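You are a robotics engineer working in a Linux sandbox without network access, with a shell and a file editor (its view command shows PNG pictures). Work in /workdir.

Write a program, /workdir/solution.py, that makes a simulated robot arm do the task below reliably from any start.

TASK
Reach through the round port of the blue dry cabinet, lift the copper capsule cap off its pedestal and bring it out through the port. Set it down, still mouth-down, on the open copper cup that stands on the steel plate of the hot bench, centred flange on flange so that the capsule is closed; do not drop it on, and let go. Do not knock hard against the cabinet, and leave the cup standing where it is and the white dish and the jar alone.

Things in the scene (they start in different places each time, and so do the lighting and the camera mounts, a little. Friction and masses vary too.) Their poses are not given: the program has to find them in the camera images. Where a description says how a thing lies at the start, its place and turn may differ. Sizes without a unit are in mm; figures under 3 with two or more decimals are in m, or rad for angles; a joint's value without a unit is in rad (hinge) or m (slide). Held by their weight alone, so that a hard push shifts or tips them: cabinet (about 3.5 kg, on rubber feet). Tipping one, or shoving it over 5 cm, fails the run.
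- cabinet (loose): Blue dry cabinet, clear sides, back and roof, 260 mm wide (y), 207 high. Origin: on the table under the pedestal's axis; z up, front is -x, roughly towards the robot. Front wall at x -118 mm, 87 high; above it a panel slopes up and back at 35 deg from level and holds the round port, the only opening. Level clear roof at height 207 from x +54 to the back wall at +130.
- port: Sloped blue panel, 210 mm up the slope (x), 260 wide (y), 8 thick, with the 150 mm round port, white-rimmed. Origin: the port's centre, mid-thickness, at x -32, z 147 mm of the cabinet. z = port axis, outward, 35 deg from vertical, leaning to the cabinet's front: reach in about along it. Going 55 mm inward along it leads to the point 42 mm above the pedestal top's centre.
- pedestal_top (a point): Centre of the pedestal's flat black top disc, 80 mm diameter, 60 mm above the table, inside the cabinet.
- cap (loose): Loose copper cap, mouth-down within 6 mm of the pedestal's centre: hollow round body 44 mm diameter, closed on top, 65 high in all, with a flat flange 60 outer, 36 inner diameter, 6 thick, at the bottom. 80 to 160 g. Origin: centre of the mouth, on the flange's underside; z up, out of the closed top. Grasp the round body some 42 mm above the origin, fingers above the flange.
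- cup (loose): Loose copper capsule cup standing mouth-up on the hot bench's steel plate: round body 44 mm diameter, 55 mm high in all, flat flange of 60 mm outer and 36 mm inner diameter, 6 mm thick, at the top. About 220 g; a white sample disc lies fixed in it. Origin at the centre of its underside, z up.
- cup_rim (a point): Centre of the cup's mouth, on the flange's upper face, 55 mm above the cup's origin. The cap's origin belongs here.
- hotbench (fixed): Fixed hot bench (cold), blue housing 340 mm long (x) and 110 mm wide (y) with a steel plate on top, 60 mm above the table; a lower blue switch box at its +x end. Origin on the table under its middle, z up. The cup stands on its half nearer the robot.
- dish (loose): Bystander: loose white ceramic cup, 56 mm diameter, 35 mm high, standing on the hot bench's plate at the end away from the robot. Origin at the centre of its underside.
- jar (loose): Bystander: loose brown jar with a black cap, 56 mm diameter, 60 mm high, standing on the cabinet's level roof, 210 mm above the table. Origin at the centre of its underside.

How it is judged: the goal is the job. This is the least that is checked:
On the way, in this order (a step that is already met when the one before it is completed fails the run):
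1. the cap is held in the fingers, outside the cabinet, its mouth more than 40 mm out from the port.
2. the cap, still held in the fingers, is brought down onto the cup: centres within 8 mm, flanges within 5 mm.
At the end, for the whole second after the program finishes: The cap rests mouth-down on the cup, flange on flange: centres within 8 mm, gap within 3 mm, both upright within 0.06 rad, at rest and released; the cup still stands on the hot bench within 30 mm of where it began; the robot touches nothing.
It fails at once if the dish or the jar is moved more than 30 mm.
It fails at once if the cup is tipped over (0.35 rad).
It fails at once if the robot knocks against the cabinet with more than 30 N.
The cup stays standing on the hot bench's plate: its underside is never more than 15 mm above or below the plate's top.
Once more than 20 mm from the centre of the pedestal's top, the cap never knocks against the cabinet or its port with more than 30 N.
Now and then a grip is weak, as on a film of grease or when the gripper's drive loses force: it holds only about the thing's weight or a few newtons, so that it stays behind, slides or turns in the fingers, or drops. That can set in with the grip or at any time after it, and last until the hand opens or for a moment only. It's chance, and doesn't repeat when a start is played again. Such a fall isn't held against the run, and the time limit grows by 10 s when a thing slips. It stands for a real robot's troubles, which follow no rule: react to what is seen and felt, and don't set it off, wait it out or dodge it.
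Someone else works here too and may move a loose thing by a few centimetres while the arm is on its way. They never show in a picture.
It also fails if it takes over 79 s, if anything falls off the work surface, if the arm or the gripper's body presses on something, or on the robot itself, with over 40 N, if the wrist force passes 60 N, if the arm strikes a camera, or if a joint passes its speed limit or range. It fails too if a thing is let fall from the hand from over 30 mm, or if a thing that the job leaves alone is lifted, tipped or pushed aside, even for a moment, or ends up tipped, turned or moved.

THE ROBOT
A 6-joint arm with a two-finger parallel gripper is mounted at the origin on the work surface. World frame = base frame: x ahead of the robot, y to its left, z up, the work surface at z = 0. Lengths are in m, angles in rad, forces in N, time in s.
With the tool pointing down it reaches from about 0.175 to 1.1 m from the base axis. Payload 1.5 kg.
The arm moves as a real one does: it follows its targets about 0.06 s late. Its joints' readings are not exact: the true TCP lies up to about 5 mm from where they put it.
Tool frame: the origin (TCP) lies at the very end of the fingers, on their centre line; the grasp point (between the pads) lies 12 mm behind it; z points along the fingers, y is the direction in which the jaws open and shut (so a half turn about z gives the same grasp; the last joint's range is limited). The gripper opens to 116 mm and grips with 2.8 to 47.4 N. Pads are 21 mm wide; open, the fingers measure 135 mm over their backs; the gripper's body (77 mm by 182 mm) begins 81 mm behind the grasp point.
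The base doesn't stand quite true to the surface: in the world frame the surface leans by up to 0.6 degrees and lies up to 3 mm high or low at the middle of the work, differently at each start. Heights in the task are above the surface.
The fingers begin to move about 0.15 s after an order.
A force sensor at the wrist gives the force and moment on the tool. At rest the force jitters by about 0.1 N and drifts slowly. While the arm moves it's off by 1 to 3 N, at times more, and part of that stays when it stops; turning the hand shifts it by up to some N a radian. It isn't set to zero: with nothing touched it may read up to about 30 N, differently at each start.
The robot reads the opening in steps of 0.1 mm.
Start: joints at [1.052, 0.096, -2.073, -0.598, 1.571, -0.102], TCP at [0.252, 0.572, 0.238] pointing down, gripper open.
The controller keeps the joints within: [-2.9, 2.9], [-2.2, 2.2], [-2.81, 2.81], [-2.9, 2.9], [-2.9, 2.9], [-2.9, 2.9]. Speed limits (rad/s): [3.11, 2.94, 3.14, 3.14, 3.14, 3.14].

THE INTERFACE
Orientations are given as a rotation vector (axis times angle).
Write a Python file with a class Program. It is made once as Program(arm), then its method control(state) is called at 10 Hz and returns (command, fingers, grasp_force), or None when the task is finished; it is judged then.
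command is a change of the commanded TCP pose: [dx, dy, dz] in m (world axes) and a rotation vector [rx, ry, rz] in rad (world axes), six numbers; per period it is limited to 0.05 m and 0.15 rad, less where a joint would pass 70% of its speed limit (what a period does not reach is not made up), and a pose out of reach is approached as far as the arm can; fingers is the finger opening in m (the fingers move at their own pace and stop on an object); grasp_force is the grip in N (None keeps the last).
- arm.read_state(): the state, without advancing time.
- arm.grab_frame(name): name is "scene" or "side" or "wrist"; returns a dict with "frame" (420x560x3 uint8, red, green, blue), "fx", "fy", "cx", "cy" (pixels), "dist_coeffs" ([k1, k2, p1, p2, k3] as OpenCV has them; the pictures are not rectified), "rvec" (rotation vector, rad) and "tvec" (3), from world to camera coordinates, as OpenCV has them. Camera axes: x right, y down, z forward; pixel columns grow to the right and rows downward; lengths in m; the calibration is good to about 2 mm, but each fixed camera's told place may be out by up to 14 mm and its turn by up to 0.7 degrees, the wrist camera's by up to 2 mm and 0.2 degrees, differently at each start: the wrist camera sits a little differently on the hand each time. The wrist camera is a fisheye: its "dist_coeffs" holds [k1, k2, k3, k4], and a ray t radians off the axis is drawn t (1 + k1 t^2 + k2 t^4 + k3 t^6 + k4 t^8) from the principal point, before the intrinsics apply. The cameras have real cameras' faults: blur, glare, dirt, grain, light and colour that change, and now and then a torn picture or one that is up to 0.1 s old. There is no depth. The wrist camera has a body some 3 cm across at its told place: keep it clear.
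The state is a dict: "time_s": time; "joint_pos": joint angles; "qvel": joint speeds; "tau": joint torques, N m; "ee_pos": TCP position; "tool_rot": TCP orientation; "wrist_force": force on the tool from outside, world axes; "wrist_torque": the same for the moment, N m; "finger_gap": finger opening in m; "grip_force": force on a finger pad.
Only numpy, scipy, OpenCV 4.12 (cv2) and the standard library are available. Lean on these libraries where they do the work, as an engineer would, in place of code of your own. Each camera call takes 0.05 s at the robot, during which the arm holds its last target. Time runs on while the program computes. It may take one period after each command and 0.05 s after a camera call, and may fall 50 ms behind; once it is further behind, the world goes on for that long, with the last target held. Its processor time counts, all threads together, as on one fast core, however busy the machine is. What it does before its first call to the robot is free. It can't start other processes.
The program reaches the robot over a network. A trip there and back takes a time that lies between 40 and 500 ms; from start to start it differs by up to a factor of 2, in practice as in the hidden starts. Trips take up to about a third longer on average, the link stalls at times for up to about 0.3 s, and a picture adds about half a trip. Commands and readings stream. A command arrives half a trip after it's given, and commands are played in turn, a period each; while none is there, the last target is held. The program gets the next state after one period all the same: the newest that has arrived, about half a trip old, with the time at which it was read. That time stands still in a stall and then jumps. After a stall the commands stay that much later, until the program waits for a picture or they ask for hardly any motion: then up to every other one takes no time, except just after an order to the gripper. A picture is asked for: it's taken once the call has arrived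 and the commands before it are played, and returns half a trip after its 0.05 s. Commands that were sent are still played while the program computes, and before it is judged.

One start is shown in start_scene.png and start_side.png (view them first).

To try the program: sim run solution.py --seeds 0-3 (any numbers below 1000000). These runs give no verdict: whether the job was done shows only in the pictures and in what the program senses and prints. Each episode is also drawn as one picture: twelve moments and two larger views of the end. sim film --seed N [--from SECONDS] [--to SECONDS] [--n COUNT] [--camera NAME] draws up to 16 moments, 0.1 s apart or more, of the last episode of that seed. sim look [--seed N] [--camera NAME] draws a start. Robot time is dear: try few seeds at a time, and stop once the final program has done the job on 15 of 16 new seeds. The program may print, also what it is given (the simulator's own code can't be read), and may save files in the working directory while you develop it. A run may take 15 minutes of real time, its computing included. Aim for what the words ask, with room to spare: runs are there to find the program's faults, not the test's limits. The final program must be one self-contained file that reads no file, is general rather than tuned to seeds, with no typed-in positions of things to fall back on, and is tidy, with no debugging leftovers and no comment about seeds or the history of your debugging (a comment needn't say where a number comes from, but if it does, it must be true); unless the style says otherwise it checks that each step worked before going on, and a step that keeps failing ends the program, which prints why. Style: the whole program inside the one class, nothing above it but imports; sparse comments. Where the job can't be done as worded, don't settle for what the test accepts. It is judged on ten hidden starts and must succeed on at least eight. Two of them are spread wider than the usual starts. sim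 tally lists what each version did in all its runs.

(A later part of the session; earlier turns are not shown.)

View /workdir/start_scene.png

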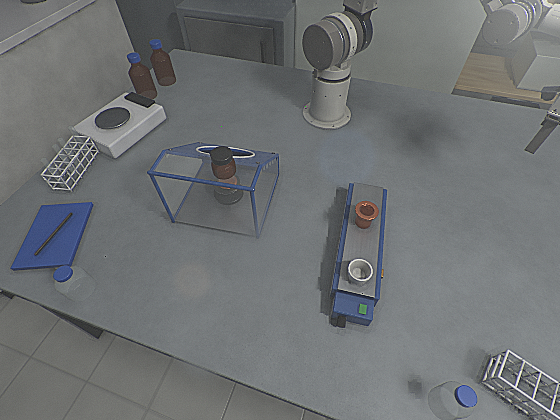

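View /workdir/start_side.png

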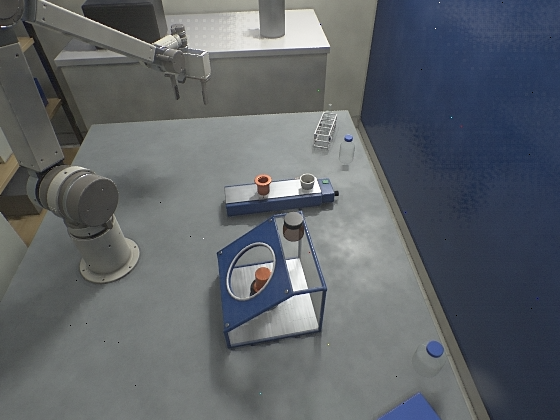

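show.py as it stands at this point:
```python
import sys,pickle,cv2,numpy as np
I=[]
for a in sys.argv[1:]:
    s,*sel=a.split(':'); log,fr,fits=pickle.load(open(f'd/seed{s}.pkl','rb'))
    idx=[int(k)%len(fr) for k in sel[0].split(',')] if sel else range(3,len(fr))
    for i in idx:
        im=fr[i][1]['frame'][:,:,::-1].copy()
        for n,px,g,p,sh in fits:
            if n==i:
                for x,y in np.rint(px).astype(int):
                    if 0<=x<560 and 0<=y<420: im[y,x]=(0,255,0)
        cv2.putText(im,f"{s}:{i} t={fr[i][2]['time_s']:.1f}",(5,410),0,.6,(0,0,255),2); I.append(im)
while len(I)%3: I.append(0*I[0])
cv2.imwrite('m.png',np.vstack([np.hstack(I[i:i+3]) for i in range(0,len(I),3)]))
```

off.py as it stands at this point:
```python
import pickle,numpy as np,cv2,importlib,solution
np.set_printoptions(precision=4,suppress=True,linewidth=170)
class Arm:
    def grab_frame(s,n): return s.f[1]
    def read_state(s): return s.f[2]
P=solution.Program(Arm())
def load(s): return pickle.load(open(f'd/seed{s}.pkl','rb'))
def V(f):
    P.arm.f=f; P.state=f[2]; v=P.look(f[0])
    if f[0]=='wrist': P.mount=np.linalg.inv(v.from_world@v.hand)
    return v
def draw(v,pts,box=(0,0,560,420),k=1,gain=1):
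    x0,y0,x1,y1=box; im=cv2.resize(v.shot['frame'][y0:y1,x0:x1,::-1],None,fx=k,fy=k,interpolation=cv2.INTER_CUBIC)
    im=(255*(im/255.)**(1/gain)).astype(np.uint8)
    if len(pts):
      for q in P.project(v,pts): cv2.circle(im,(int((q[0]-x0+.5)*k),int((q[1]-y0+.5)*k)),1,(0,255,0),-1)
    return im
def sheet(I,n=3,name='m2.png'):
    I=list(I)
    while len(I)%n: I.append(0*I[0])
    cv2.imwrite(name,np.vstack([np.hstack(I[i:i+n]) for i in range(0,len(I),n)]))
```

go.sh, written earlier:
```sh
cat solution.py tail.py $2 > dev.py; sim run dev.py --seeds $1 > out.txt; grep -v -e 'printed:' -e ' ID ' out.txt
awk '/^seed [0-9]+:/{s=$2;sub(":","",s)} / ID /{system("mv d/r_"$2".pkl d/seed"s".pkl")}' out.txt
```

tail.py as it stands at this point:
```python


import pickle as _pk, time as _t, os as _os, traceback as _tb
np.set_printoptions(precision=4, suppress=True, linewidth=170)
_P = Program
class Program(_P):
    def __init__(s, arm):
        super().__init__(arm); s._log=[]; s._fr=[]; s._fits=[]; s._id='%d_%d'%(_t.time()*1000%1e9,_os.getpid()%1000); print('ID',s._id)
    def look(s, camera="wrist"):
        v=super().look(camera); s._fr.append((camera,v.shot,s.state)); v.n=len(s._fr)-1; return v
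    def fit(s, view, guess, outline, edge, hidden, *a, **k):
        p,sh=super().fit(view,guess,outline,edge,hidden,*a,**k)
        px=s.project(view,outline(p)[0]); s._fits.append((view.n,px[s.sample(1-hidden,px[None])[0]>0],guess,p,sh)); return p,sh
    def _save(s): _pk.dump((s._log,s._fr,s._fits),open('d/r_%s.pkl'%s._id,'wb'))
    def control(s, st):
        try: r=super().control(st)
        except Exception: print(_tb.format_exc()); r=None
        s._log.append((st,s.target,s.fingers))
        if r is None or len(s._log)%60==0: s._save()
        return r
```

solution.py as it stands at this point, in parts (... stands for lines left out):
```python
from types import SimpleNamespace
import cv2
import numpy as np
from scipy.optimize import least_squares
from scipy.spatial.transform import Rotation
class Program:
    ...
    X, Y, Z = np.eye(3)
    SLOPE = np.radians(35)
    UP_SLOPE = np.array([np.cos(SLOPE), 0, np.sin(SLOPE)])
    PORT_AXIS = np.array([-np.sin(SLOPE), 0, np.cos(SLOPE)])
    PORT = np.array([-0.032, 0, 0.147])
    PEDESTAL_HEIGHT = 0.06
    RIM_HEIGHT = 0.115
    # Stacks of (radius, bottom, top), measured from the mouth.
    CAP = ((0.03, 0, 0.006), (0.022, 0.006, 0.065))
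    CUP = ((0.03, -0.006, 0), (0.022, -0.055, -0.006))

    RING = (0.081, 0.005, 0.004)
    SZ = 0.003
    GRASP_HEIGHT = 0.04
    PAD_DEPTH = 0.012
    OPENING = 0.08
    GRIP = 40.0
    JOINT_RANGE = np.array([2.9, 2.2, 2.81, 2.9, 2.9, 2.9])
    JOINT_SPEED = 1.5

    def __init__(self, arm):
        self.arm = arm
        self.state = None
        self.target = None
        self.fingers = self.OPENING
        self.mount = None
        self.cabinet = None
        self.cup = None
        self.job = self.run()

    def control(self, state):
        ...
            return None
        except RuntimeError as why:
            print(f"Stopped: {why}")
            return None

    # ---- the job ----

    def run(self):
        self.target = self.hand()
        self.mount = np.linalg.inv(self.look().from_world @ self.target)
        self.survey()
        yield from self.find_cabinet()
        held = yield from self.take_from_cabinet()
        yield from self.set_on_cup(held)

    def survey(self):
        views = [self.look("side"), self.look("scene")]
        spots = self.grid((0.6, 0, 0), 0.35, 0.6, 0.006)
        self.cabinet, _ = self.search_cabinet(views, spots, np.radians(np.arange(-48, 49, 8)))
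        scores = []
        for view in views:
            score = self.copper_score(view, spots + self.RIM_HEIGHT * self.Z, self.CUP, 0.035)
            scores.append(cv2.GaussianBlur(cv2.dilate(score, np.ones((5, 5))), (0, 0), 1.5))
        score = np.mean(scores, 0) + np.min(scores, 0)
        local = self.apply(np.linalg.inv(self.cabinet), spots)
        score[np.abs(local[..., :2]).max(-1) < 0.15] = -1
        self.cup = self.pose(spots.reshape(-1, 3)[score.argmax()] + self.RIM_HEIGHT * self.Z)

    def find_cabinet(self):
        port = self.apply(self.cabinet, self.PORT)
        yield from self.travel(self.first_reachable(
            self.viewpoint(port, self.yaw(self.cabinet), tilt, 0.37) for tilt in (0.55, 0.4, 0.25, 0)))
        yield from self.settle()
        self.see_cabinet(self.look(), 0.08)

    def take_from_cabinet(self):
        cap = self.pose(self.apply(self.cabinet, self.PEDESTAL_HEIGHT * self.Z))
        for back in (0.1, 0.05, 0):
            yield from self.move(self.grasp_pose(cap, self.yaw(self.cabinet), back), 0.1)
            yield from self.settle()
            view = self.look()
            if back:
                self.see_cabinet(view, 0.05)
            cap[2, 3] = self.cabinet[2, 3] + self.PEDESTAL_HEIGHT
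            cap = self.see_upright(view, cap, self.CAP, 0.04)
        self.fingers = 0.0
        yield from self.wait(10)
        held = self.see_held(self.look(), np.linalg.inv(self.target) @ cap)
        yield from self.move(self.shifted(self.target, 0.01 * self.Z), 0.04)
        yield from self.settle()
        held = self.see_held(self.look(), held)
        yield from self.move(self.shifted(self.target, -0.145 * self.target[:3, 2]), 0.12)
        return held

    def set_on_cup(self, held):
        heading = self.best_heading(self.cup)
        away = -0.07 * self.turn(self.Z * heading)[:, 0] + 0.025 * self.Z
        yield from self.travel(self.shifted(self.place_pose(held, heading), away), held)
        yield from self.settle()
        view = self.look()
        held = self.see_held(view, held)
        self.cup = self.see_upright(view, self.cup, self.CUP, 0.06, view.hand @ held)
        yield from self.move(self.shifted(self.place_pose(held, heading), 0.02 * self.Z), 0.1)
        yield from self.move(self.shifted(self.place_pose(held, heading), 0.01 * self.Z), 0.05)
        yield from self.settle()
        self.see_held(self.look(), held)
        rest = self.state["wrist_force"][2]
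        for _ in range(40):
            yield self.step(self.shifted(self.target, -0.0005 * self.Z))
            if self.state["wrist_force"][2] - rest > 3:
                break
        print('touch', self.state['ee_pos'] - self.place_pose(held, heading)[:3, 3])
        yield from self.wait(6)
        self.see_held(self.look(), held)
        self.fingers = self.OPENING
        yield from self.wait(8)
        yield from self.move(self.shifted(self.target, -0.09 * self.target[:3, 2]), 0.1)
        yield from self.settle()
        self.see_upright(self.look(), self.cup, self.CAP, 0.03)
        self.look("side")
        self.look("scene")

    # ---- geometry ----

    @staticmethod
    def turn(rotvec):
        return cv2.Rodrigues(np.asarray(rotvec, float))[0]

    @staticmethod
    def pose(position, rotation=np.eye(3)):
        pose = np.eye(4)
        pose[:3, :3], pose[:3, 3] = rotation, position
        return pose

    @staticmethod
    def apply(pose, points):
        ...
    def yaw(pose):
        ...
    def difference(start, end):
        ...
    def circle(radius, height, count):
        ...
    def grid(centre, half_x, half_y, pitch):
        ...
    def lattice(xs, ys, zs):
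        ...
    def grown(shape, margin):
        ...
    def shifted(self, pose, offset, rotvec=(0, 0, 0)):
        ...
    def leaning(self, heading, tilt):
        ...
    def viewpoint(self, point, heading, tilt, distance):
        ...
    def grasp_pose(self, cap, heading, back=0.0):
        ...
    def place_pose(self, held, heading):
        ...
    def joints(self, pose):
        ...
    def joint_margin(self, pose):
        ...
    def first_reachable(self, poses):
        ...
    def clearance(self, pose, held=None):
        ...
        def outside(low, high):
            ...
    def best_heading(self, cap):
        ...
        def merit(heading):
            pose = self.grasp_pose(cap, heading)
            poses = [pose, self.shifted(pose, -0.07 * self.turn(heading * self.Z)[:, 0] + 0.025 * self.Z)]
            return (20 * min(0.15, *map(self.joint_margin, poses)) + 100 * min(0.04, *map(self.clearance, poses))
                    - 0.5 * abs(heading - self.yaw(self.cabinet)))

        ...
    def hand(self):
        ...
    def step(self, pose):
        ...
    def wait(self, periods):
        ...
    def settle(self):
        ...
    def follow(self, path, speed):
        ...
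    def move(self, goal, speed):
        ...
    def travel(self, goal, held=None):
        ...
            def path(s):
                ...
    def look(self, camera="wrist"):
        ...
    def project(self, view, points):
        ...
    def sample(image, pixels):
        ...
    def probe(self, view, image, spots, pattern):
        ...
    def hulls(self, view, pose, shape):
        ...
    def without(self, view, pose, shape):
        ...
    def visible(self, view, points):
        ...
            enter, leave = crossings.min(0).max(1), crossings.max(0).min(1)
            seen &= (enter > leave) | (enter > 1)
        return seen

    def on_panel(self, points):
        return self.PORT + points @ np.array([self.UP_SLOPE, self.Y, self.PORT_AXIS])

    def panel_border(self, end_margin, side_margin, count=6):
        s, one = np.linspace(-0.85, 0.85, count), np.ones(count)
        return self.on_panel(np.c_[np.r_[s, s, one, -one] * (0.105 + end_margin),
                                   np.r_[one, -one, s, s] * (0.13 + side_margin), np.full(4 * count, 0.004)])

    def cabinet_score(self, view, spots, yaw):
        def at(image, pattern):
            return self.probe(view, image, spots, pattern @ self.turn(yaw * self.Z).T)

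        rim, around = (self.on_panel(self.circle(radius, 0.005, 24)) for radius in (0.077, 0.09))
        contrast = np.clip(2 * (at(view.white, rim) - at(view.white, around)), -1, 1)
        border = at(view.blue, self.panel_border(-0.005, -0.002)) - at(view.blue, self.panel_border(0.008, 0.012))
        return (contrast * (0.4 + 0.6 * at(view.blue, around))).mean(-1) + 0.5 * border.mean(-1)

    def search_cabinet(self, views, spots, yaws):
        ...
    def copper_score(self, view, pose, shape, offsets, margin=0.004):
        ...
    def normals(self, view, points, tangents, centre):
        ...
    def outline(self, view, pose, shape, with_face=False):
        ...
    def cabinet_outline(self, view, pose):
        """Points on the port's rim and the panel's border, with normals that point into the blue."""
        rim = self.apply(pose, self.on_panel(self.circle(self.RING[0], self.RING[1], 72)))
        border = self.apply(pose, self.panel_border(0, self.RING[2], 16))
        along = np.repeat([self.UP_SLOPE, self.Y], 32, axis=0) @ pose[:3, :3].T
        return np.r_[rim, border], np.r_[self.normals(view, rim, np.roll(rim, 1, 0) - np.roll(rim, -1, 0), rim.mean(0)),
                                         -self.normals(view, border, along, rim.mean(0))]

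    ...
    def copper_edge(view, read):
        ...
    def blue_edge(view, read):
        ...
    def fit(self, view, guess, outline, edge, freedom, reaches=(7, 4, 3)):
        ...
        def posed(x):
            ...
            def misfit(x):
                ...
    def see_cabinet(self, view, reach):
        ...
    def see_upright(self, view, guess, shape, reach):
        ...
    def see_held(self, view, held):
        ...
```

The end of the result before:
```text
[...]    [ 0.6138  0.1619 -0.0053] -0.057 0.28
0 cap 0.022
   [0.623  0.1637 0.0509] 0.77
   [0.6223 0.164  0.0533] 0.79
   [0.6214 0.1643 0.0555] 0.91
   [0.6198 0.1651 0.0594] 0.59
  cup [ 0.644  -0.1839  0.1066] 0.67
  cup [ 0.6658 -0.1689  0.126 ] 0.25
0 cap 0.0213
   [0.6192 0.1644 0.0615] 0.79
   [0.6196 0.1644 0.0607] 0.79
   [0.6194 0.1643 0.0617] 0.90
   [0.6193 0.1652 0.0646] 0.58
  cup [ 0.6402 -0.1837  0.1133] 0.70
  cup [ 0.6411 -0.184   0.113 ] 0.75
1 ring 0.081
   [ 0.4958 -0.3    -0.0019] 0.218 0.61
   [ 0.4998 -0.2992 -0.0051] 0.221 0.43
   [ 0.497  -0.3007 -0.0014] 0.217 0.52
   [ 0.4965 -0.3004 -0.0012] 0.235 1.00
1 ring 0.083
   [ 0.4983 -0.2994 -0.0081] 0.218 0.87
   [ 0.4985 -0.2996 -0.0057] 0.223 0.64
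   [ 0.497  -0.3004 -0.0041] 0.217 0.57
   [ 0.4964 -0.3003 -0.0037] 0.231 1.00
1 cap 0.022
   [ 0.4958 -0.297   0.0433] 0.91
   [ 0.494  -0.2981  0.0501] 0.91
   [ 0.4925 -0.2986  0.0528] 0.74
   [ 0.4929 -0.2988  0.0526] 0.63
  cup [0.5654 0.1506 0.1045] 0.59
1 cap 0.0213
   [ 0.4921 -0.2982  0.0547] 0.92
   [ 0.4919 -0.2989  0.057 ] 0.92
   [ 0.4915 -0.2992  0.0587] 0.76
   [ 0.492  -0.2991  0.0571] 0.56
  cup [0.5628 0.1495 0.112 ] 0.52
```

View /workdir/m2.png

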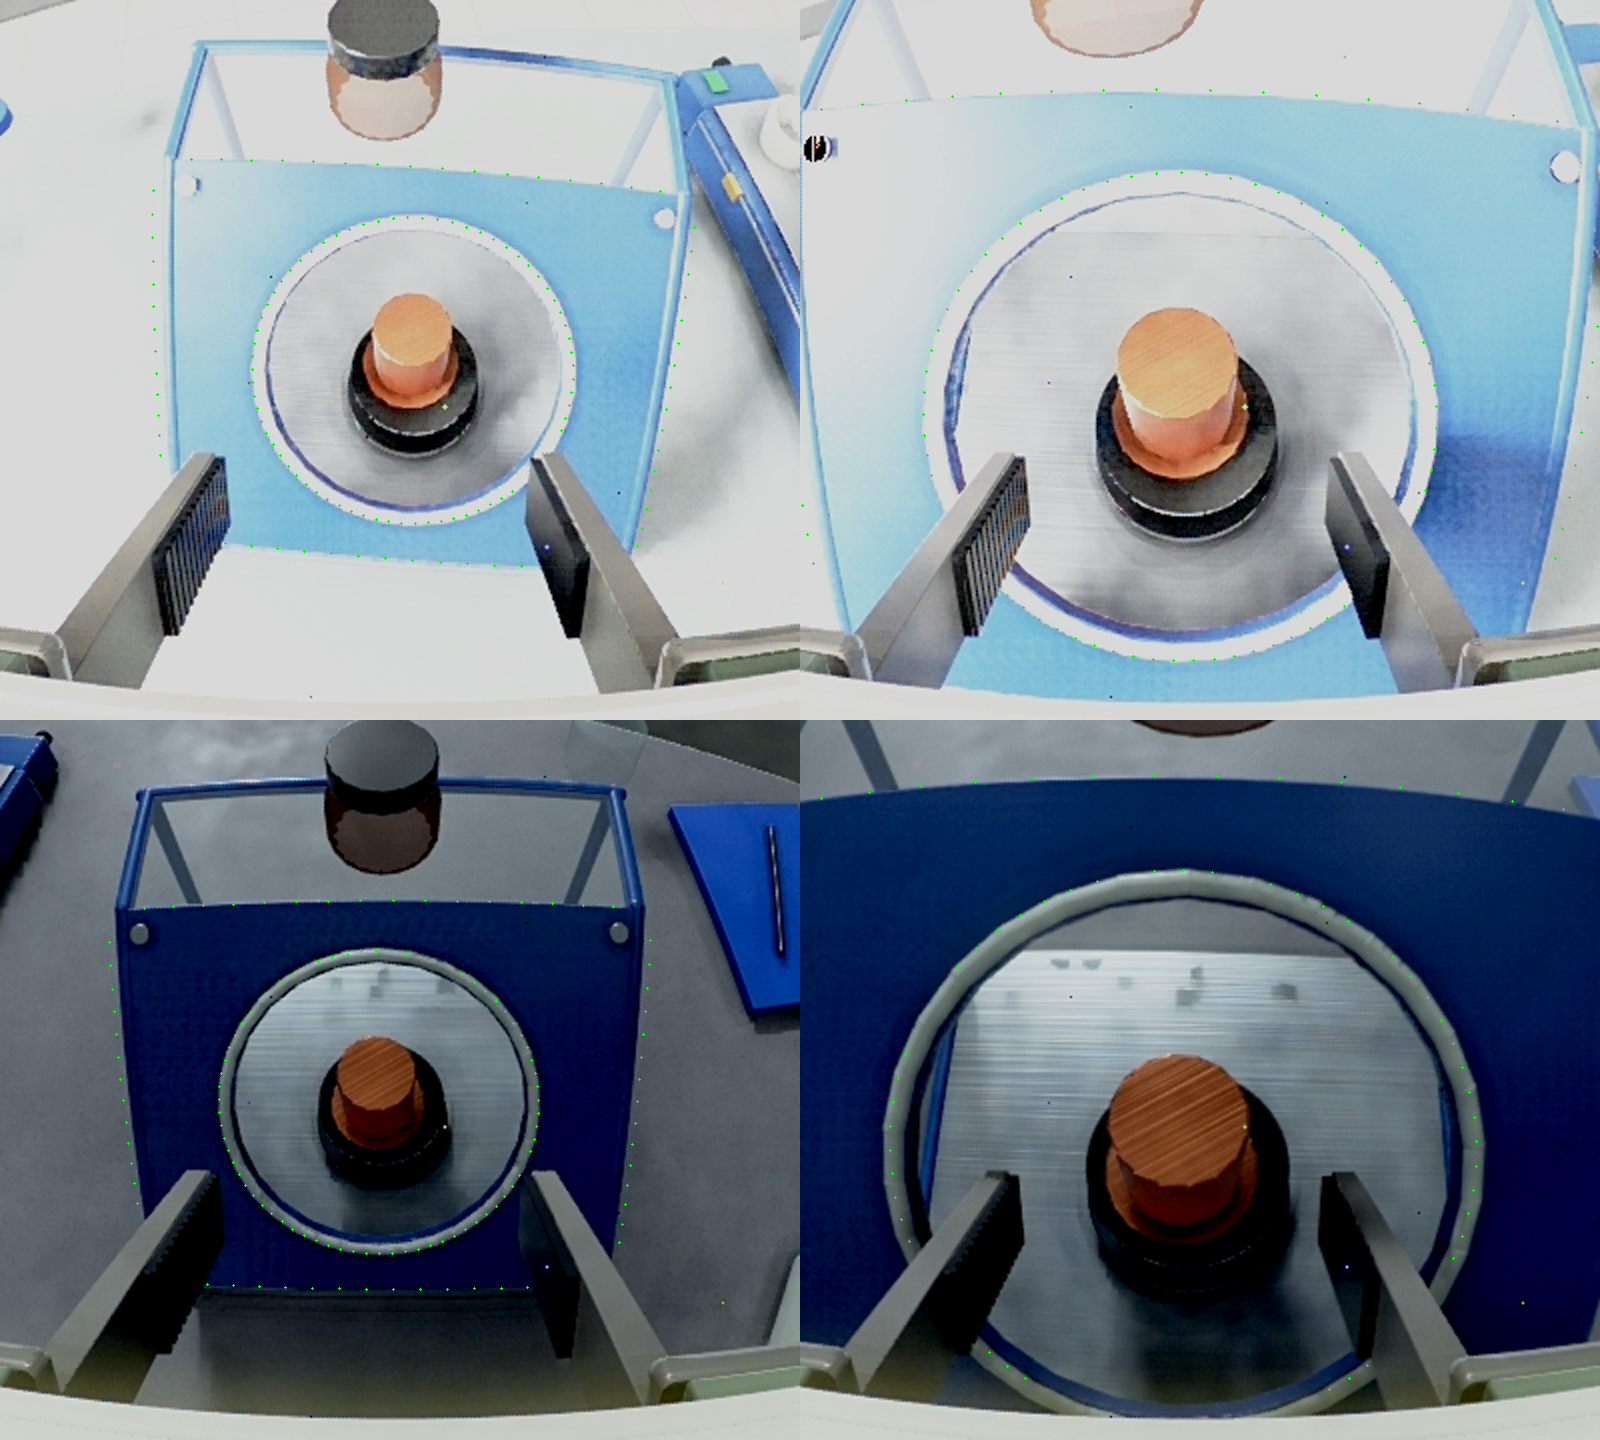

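```bash
cd /workdir; python3 - <<'E'
s=open('solution.py').read()
s=s.replace("    RING = (0.081, 0.005, 0.004)\n    SZ = 0.003\n","").replace("self.RING[0], self.RING[1]","0.083, 0.004").replace("0, self.RING[2], 16","0, 16").replace("self.SZ","0.003")
s=s.replace("end_margin, side_margin","margin").replace("end_margin","margin").replace("side_margin","margin").replace("(-0.005, -0.002)","(-0.005)").replace("(0.008, 0.012)","(0.008)")
s=s.replace('''    # Stacks of (radius, bottom, top), measured from the mouth.
    CAP = ((0.03, 0, 0.006), (0.022, 0.006, 0.065))
    CUP = ((0.03, -0.006, 0), (0.022, -0.055, -0.006))''','''    # Flange and body as (radius, bottom, top) from the mouth; being faceted, they look a little slimmer than nominal.
    CAP = ((0.029, 0, 0.006), (0.0213, 0.006, 0.065))
    CUP = ((0.029, -0.006, 0), (0.0213, -0.055, -0.006))''')
s=s.replace('''    def __init__(self, arm):''','''    class Setback(RuntimeError):
        """A step went wrong in a way that another try may mend."""

    def __init__(self, arm):''')
a=s.index('    def run(self'); b=s.index('    # ---- geometry')
s=s[:a]+'''    def run(self):
        self.target = self.hand()
        self.mount = np.linalg.inv(self.look().from_world @ self.target)
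        self.survey()
        yield from self.find_cabinet()
        cap = self.pose(self.apply(self.cabinet, self.PEDESTAL_HEIGHT * self.Z))
        try:
            held = yield from self.take_from_cabinet(cap)
            yield from self.set_on_cup(held)
        except self.Setback as why:
            print(why)
            yield from self.wait(10)
            for c in ("wrist", "side", "scene"):
                self.look(c)

    def survey(self):
        views = [self.look("side"), self.look("scene")]
        middle = self.pose((0.6, 0, self.RIM_HEIGHT))
        offsets = self.grid((0, 0, 0), 0.35, 0.6, 0.006)
        spots = offsets + middle[0, 3] * self.X
        self.cabinet, _ = self.search_cabinet(views, spots, np.radians(np.arange(-48, 49, 8)))
        scores = []
        for view in views:
            score = self.copper_score(view, middle, self.CUP, offsets, 0.025)
            scores.append(cv2.GaussianBlur(cv2.dilate(score, np.ones((5, 5))), (0, 0), 1.5))
        score = np.mean(scores, 0) + np.min(scores, 0)
        local = self.apply(np.linalg.inv(self.cabinet), spots)
        score[np.abs(local[..., :2]).max(-1) < 0.15] = -1
        self.cup = self.shifted(middle, offsets.reshape(-1, 3)[score.argmax()])

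    def find_cabinet(self):
        port = self.apply(self.cabinet, self.PORT)
        yield from self.travel(self.first_reachable(
            self.viewpoint(port, self.yaw(self.cabinet), tilt, 0.37) for tilt in (0.55, 0.4, 0.25, 0)))
        self.cabinet = yield from self.measure("the cabinet", lambda view: self.see_cabinet(view, 0.08))

    def take_from_cabinet(self, cap):
        for back in (0.1, 0.05):
            yield from self.move(self.grasp_pose(cap, self.yaw(self.cabinet), back), 0.1)
            self.cabinet = yield from self.measure("the cabinet", lambda view: self.see_cabinet(view, 0.06))
            cap = yield from self.measure("the cap", lambda view: self.see_upright(view, cap, self.CAP, 0.06))
        yield from self.move(self.grasp_pose(cap, self.yaw(self.cabinet)), 0.05)
        yield from self.settle()
        self.fingers = 0.0
        yield from self.wait(8)
        held = yield from self.measure("the cap", lambda view: self.see_held(view, np.linalg.inv(view.hand) @ cap))
        yield from self.move(self.shifted(self.target, 0.01 * self.Z), 0.03)
        held = yield from self.measure("the cap", lambda view: self.see_held(view, held))
        yield from self.move(self.shifted(self.target, -0.145 * self.target[:3, 2]), 0.12)
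        return held

    def set_on_cup(self, held):
        heading = self.best_heading(self.cup)
        away = self.turn(self.Z * heading) @ self.STAND_OFF
        yield from self.travel(self.shifted(self.place_pose(held, heading), away), held)
        held = yield from self.measure("the cap", lambda view: self.see_held(view, held))
        self.cup = yield from self.measure("the cup", lambda view: self.see_upright(
            self.without(view, view.hand @ held, self.CAP), self.cup, self.CUP, 0.07))
        yield from self.move(self.shifted(self.place_pose(held, heading), 0.016 * self.Z), 0.08)
        yield from self.move(self.shifted(self.place_pose(held, heading), 0.008 * self.Z), 0.02)
        held = yield from self.measure("the cap", lambda view: self.see_held(view, held))
        rest = self.state["wrist_force"][2]
        for _ in range(40):
            yield self.step(self.shifted(self.target, -0.0006 * self.Z))
            if self.state["wrist_force"][2] - rest > 2.5:
                break
        print('touch', self.state['ee_pos'] - self.place_pose(held, heading)[:3, 3])
        yield from self.wait(3)
        self.fingers = self.OPENING
        yield from self.wait(8)
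        yield from self.move(self.shifted(self.target, away), 0.08)
        cap = yield from self.measure("the cap", lambda view: self.see_upright(view, self.cup, self.CAP, 0.03))
        self.look("side")

    def measure(self, name, see):
        for _ in range(3):
            yield from self.settle()
            pose, share = see(self.look())
            if share > 0.35:
                return pose
        raise self.Setback(f"{name} cannot be seen where it should be")

'''+s[b:]
s=s.replace("self.shifted(pose, -0.07 * self.turn(heading * self.Z)[:, 0] + 0.025 * self.Z)","self.shifted(pose, self.turn(heading * self.Z) @ self.STAND_OFF)")
s=s.replace("    OPENING = 0.08\n","    STAND_OFF = np.array([-0.08, 0, 0.025])\n    OPENING = 0.08\n")
open('solution.py','w').write(s)
t=open('tail.py').read()
t=t.replace("    def _save(","""    def see_cabinet(s,v,*a):
        p,sh=super().see_cabinet(v,*a); print('%.1f cab'%s.state['time_s'],p[:3,3],'%.3f sh %.2f'%(s.yaw(p),sh)); return p,sh
    def see_upright(s,v,g,shape,*a):
        p,sh=super().see_upright(v,g,shape,*a); print('%.1f'%s.state['time_s'],'cap' if shape==s.CAP else 'cup',p[:3,3],'sh %.2f'%sh); return p,sh
    def see_held(s,v,*a):
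        h,sh=super().see_held(v,*a); print('%.1f held'%s.state['time_s'],s.apply(h,.04*s.Z),'tilt %.3f sh %.2f gap %.4f F %.1f'%(np.arctan2(h[0,2],-h[2,2])-s.SLOPE,sh,v.gap,s.state['grip_force']),s.state['wrist_force']); return h,sh
    def _save(""")
open('tail.py','w').write(t)
E
bash go.sh 2-7
```

```text
seed 2: ran (26.81 s, 0.47 s of it while the program computed)
  peaks (forces smoothed over 0.04 s; joint_speed as a share of its limit): {'wrist_N': 14.77, 'joint_speed': 0.45}
    4.4 cab [ 0.5907  0.0965 -0.0044] -0.211 sh 0.82
    6.6 cab [ 0.5912  0.0974 -0.005 ] -0.218 sh 0.79
    7.1 cap [0.5918 0.0977 0.0566] sh 0.93
    8.3 cab [ 0.591   0.0978 -0.0048] -0.216 sh 0.69
    8.8 cap [0.5917 0.0979 0.0575] sh 0.90
    11.3 held [-0.0002  0.001  -0.0121] tilt 0.001 sh 0.91 gap 0.0429 F 39.9 [ -3.0237  -4.3566 -12.4035]
    12.5 held [-0.0001  0.0009 -0.0123] tilt 0.006 sh 0.91 gap 0.0429 F 39.9 [ -2.8106  -4.392  -14.5113]
    17.1 held [-0.0003  0.0005 -0.0108] tilt 0.017 sh 0.86 gap 0.0429 F 39.9 [ -0.5263  -3.4961 -14.4916]
    17.6 cup [ 0.4956 -0.1094  0.1146] sh 0.95
    19.6 held [-0.0006  0.0011 -0.0111] tilt 0.019 sh 0.86 gap 0.0429 F 39.9 [ -0.6431  -3.6857 -14.3697]
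    touch [ 0.0008 -0.0004 -0.0041]
    25.0 cap [ 0.4975 -0.11    0.1097] sh 0.72
seed 3: ran (26.37 s, 0.7 s of it while the program computed)
  peaks (forces smoothed over 0.04 s; joint_speed as a share of its limit): {'wrist_N': 7.35, 'joint_speed': 0.36}
    6.1 cab [ 0.5977 -0.3323 -0.0067] 0.037 sh 0.82
    8.3 cab [ 0.5985 -0.332  -0.007 ] 0.038 sh 0.82
    8.8 cap [ 0.5952 -0.3329  0.0539] sh 0.92
    9.8 cab [ 0.5981 -0.3322 -0.0066] 0.040 sh 0.68
    10.2 cap [ 0.5952 -0.3331  0.0544] sh 0.86
    12.6 held [-0.      0.0004 -0.0127] tilt 0.000 sh 0.83 gap 0.0432 F 39.9 [ 4.0247 -1.7885  1.6619]
    13.7 held [-0.0002  0.0007 -0.0128] tilt 0.010 sh 0.84 gap 0.0432 F 39.9 [ 4.3302 -1.6703 -0.281 ]
    17.9 held [-0.0001  0.0005 -0.0134] tilt -0.002 sh 0.76 gap 0.0432 F 39.9 [ 3.7557 -2.3089 -0.1703]
    18.3 cup [0.49   0.0922 0.1131] sh 0.92
    20.1 held [ 0.      0.0008 -0.0136] tilt -0.001 sh 0.81 gap 0.0432 F 39.9 [ 3.7574 -2.2524 -0.0422]
    touch [-0.0001  0.0002 -0.0009]
    24.7 cap [0.4921 0.0922 0.1096] sh 0.78
seed 4: ran (26.45 s, 0.47 s of it while the program computed)
  peaks (forces smoothed over 0.04 s; joint_speed as a share of its limit): {'wrist_N': 7.66, 'joint_speed': 0.21}
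    3.8 cab [ 0.6005  0.2428 -0.0019] -0.205 sh 0.76
    6.3 cab [ 0.601   0.2432 -0.003 ] -0.220 sh 0.71
    6.8 cap [0.6014 0.2463 0.0583] sh 0.90
    8.1 cab [ 0.601   0.2435 -0.0028] -0.219 sh 0.77
    8.7 cap [0.6014 0.2464 0.0588] sh 0.91
    11.1 held [-0.0005  0.0003 -0.0119] tilt 0.008 sh 0.88 gap 0.0430 F 40.0 [-10.2328   4.167   -5.1801]
    12.3 held [-0.0003  0.0002 -0.0122] tilt 0.011 sh 0.86 gap 0.0430 F 40.0 [-10.152    4.366   -6.4583]
    17.3 held [-0.0009  0.0003 -0.0122] tilt 0.019 sh 0.85 gap 0.0430 F 40.0 [-10.5161   4.2838  -6.4846]
    17.8 cup [ 0.5892 -0.2688  0.1141] sh 0.85
    20.1 held [-0.0011  0.0003 -0.013 ] tilt 0.015 sh 0.81 gap 0.0430 F 40.0 [-10.2392   4.2192  -6.5951]
    touch [-0.0002  0.0007  0.0013]
    24.7 cap [ 0.5906 -0.2697  0.1141] sh 0.66
seed 5: ran (23.37 s, 0.6 s of it while the program computed)
  peaks (forces smoothed over 0.04 s; joint_speed as a share of its limit): {'wrist_N': 6.99, 'joint_speed': 0.28}
    4.9 cab [ 0.627  -0.136  -0.0053] -0.116 sh 0.60
    7.0 cab [ 0.628  -0.1358 -0.006 ] -0.120 sh 0.77
    7.3 cap [ 0.6315 -0.1349  0.0549] sh 0.85
    8.4 cab [ 0.6279 -0.1357 -0.006 ] -0.115 sh 0.73
    8.8 cap [ 0.6314 -0.1349  0.0554] sh 0.78
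    11.0 held [ 0.      0.0013 -0.013 ] tilt 0.001 sh 0.71 gap 0.0429 F 39.9 [  1.7268 -11.2076  -1.0671]
    11.9 held [-0.0002  0.0012 -0.012 ] tilt 0.009 sh 0.73 gap 0.0429 F 39.9 [  1.5745 -11.1891  -3.2653]
    14.8 held [-0.0019  0.0011 -0.0102] tilt 0.033 sh 0.90 gap 0.0429 F 39.9 [  1.5994 -11.2052  -3.1983]
    15.1 cup [0.6085 0.1138 0.1128] sh 0.85
    17.1 held [-0.0011  0.0012 -0.0115] tilt 0.040 sh 0.82 gap 0.0429 F 39.9 [  1.4159 -11.2482  -2.9541]
    touch [ 0.0004  0.0002 -0.0003]
    21.8 cap [0.6082 0.1136 0.1141] sh 0.76
seed 6: ran (6.99 s, 0.59 s of it while the program computed)
  peaks (forces smoothed over 0.04 s; joint_speed as a share of its limit): {'wrist_N': 0.57, 'joint_speed': 0.19}
    4.6 cab [ 0.709  -0.1108 -0.0003] -0.178 sh 0.07
    5.1 cab [ 0.708  -0.1103  0.0008] -0.179 sh 0.09
    5.5 cab [ 0.7786 -0.1184 -0.001 ] -0.261 sh 0.08
    Stopped: the cabinet cannot be seen where it should be
seed 7: ran (26.29 s, 0.5 s of it while the program computed)
  peaks (forces smoothed over 0.04 s; joint_speed as a share of its limit): {'wrist_N': 9.51, 'joint_speed': 0.32}
    5.4 cab [ 0.6464 -0.1591 -0.0031] -0.140 sh 0.77
    7.7 cab [ 0.6477 -0.1586 -0.0039] -0.155 sh 0.79
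    8.2 cap [ 0.6469 -0.1596  0.0574] sh 0.91
    9.4 cab [ 0.648  -0.1585 -0.0038] -0.157 sh 0.64
    9.9 cap [ 0.6468 -0.1596  0.0581] sh 0.92
    12.4 held [ 0.0001  0.0001 -0.0126] tilt -0.006 sh 0.81 gap 0.0432 F 39.9 [  0.3182 -11.2308   2.2616]
    13.6 held [ 0.0002  0.0001 -0.0129] tilt 0.004 sh 0.87 gap 0.0432 F 39.9 [  0.3518 -11.4659   0.6143]
    17.3 held [-0.0004  0.0001 -0.0126] tilt 0.006 sh 0.82 gap 0.0432 F 39.9 [ -0.1426 -11.5183   0.5772]
    17.8 cup [0.4936 0.1663 0.1152] sh 0.85
    20.1 held [-0.0003  0.0002 -0.013 ] tilt 0.016 sh 0.77 gap 0.0432 F 39.9 [ -0.2991 -11.2301   0.6283]
    touch [0.     0.0002 0.0016]
    24.5 cap [0.4956 0.1671 0.1149] sh 0.74
seed 2 drawn, picture: /workdir/pics/film_22_2.png
seed 3 drawn, picture: /workdir/pics/film_22_3.png
seed 4 drawn, picture: /workdir/pics/film_22_4.png
seed 5 drawn, picture: /workdir/pics/film_22_5.png
seed 6 drawn, picture: /workdir/pics/film_22_6.png
seed 7 drawn, picture: /workdir/pics/film_22_7.png
6 run
```

```bash
cd /workdir; python3 show.py 6:1,2,3 2:8,11,12,13 5:11,13; python3 - <<'E'
from off import *
for s in (2,4):
    log,fr,fits=load(s)
    for st,t,f in log[-62:-8:2]: print(st['time_s'],st['ee_pos'],t[2,3].round(4),st['wrist_force'],st['finger_gap'])
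E
```

View /workdir/m.png

View /workdir/pics/film_22_2.png

```text
18.0917 [ 0.4811 -0.1511  0.1719] 0.1632 [ -0.228   -4.4866 -13.9308] 0.042899999999999994
18.2833 [ 0.4888 -0.1301  0.1682] 0.1621 [ -0.1503  -3.4885 -14.0705] 0.042899999999999994
18.4917 [ 0.4954 -0.1086  0.1635] 0.1593 [ -0.0447  -2.9548 -14.9495] 0.042899999999999994
18.6917 [ 0.4983 -0.1021  0.1625] 0.1548 [ -0.2939  -3.7962 -14.0452] 0.042899999999999994
18.8917 [ 0.4987 -0.1024  0.1602] 0.1541 [ -0.3448  -3.6906 -14.4792] 0.042899999999999994
18.9667 [ 0.4985 -0.1023  0.158 ] 0.1541 [ -0.4867  -3.3651 -14.556 ] 0.042899999999999994
19.725 [ 0.4981 -0.1019  0.1544] 0.1529 [ -0.5894  -3.7104 -14.2728] 0.042899999999999994
19.925 [ 0.4981 -0.1019  0.1544] 0.1517 [ -0.5978  -3.3886 -14.3412] 0.042899999999999994
20.125 [ 0.4987 -0.1031  0.1549] 0.1505 [ -0.5762  -3.7852 -14.2527] 0.042899999999999994
20.325 [ 0.4988 -0.1032  0.1534] 0.1493 [ -0.4086  -4.0155 -14.1063] 0.042899999999999994
20.5167 [ 0.4981 -0.1027  0.1512] 0.1481 [ -0.7085  -3.7504 -14.5266] 0.042899999999999994
20.725 [ 0.4982 -0.1028  0.15  ] 0.1469 [ -0.3468  -3.6146 -14.3667] 0.042899999999999994
20.925 [ 0.4982 -0.1028  0.1488] 0.1457 [ -0.6025  -3.7287 -14.0846] 0.042899999999999994
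21.125 [ 0.4982 -0.1028  0.1476] 0.1445 [ -0.5769  -3.6762 -14.1933] 0.042899999999999994
21.3167 [ 0.4982 -0.1028  0.1465] 0.1433 [ -0.6859  -3.4176 -14.1098] 0.042899999999999994
21.525 [ 0.4982 -0.1028  0.1452] 0.1421 [ -0.4775  -3.6575 -14.2951] 0.042899999999999994
21.7167 [ 0.4982 -0.1028  0.1441] 0.1409 [ -0.8218  -3.9374 -13.8014] 0.042899999999999994
21.925 [ 0.4982 -0.1028  0.1428] 0.1397 [ -0.4093  -3.8664 -14.1236] 0.042899999999999994
22.1167 [ 0.4984 -0.1029  0.1419] 0.1391 [-1.2531 -3.6332 -9.2356] 0.042899999999999994
22.325 [ 0.4994 -0.1032  0.1419] 0.1391 [-2.8745 -3.4932 -1.2557] 0.042899999999999994
22.525 [ 0.4999 -0.1033  0.1419] 0.1391 [-3.6803 -3.5026  1.6757] 0.042899999999999994
22.725 [ 0.4999 -0.1033  0.1419] 0.1391 [-3.7264 -3.4181  1.7186] 0.042899999999999994
22.9167 [ 0.4992 -0.1032  0.141 ] 0.1391 [ -0.3821  -3.9588 -12.3867] 0.052
23.125 [ 0.4988 -0.1031  0.1403] 0.1391 [ -0.686   -3.8171 -12.4982] 0.07722
23.325 [ 0.4987 -0.1032  0.1402] 0.141 [ -0.5934  -3.7731 -12.6869] 0.07995
23.525 [ 0.4982 -0.1029  0.1398] 0.1464 [ -0.6854  -3.5711 -12.4188] 0.07995
23.725 [ 0.4928 -0.1068  0.1377] 0.1533 [  0.0681  -3.4727 -12.6983] 0.07995
17.4167 [ 0.5096 -0.2581  0.1715] 0.1701 [-10.4181   4.2529  -6.3895] 0.04303
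18.0 [ 0.5095 -0.258   0.1708] 0.1688 [-10.3213   4.4402  -6.4609] 0.04303
18.2 [ 0.5096 -0.2574  0.1689] 0.1667 [-10.6259   3.9425  -6.6146] 0.04303
18.4 [ 0.5231 -0.2595  0.1681] 0.1643 [-11.4689   3.8476  -6.2497] 0.04303
18.6 [ 0.5434 -0.2625  0.1679] 0.1621 [-11.2837   4.6324  -6.4775] 0.04303
18.8 [ 0.5668 -0.2657  0.1657] 0.1609 [-10.6804   3.631   -7.2187] 0.04303
19.0 [ 0.5859 -0.2683  0.1631] 0.16 [-10.1594   4.4578  -6.0673] 0.04303
19.2 [ 0.5964 -0.2698  0.1618] 0.1555 [-10.0873   4.0445  -6.6574] 0.04303
19.4 [ 0.5973 -0.2699  0.1606] 0.1527 [-10.6674   4.2559  -6.2165] 0.04303
19.6 [ 0.5968 -0.2695  0.155 ] 0.1527 [-10.5064   4.0629  -6.2526] 0.04303
20.1917 [ 0.5973 -0.2699  0.1531] 0.1515 [-10.4261   4.4066  -6.5781] 0.04303
20.3917 [ 0.5974 -0.2699  0.1532] 0.1503 [-10.209    4.3456  -6.598 ] 0.04303
20.5833 [ 0.5976 -0.27    0.1537] 0.1491 [-10.2529   4.0567  -6.437 ] 0.04303
20.7917 [ 0.5973 -0.2698  0.1513] 0.1479 [-10.6192   4.272   -6.4343] 0.04303
20.975 [ 0.5971 -0.2697  0.1498] 0.1467 [-10.4296   4.191   -6.6255] 0.04303
21.1833 [ 0.5971 -0.2697  0.1485] 0.1455 [-10.6391   4.5114  -6.4845] 0.04303
21.3833 [ 0.5975 -0.27    0.1476] 0.1443 [-10.3402   4.2992  -6.3346] 0.04303
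21.575 [ 0.5974 -0.2699  0.1463] 0.1431 [-10.7721   4.2823  -6.3383] 0.04303
21.7833 [ 0.5974 -0.2699  0.1455] 0.1425 [-10.5624   5.1234  -2.931 ] 0.04303
21.9833 [ 0.5981 -0.2703  0.1454] 0.1425 [-11.4642   5.432    1.3829] 0.04303
22.1833 [ 0.5984 -0.2705  0.1454] 0.1425 [-11.5191   5.5186   2.0142] 0.04303
22.3917 [ 0.5984 -0.2705  0.1454] 0.1425 [-11.5381   5.4036   2.0719] 0.04303
22.5833 [ 0.5982 -0.2705  0.1449] 0.1425 [-10.0763   4.2354  -5.1565] 0.053169999999999995
22.7833 [ 0.5982 -0.2704  0.1447] 0.1425 [-10.3383   4.3567  -5.3116] 0.07722
22.9833 [ 0.598  -0.2703  0.1442] 0.1445 [-10.3396   4.1424  -5.4677] 0.07995
23.1833 [ 0.598  -0.2703  0.1439] 0.1498 [-10.3627   4.3477  -5.336 ] 0.07995
23.3833 [ 0.5921 -0.2672  0.1424] 0.1568 [-9.8331  4.012  -6.0137] 0.07995
```

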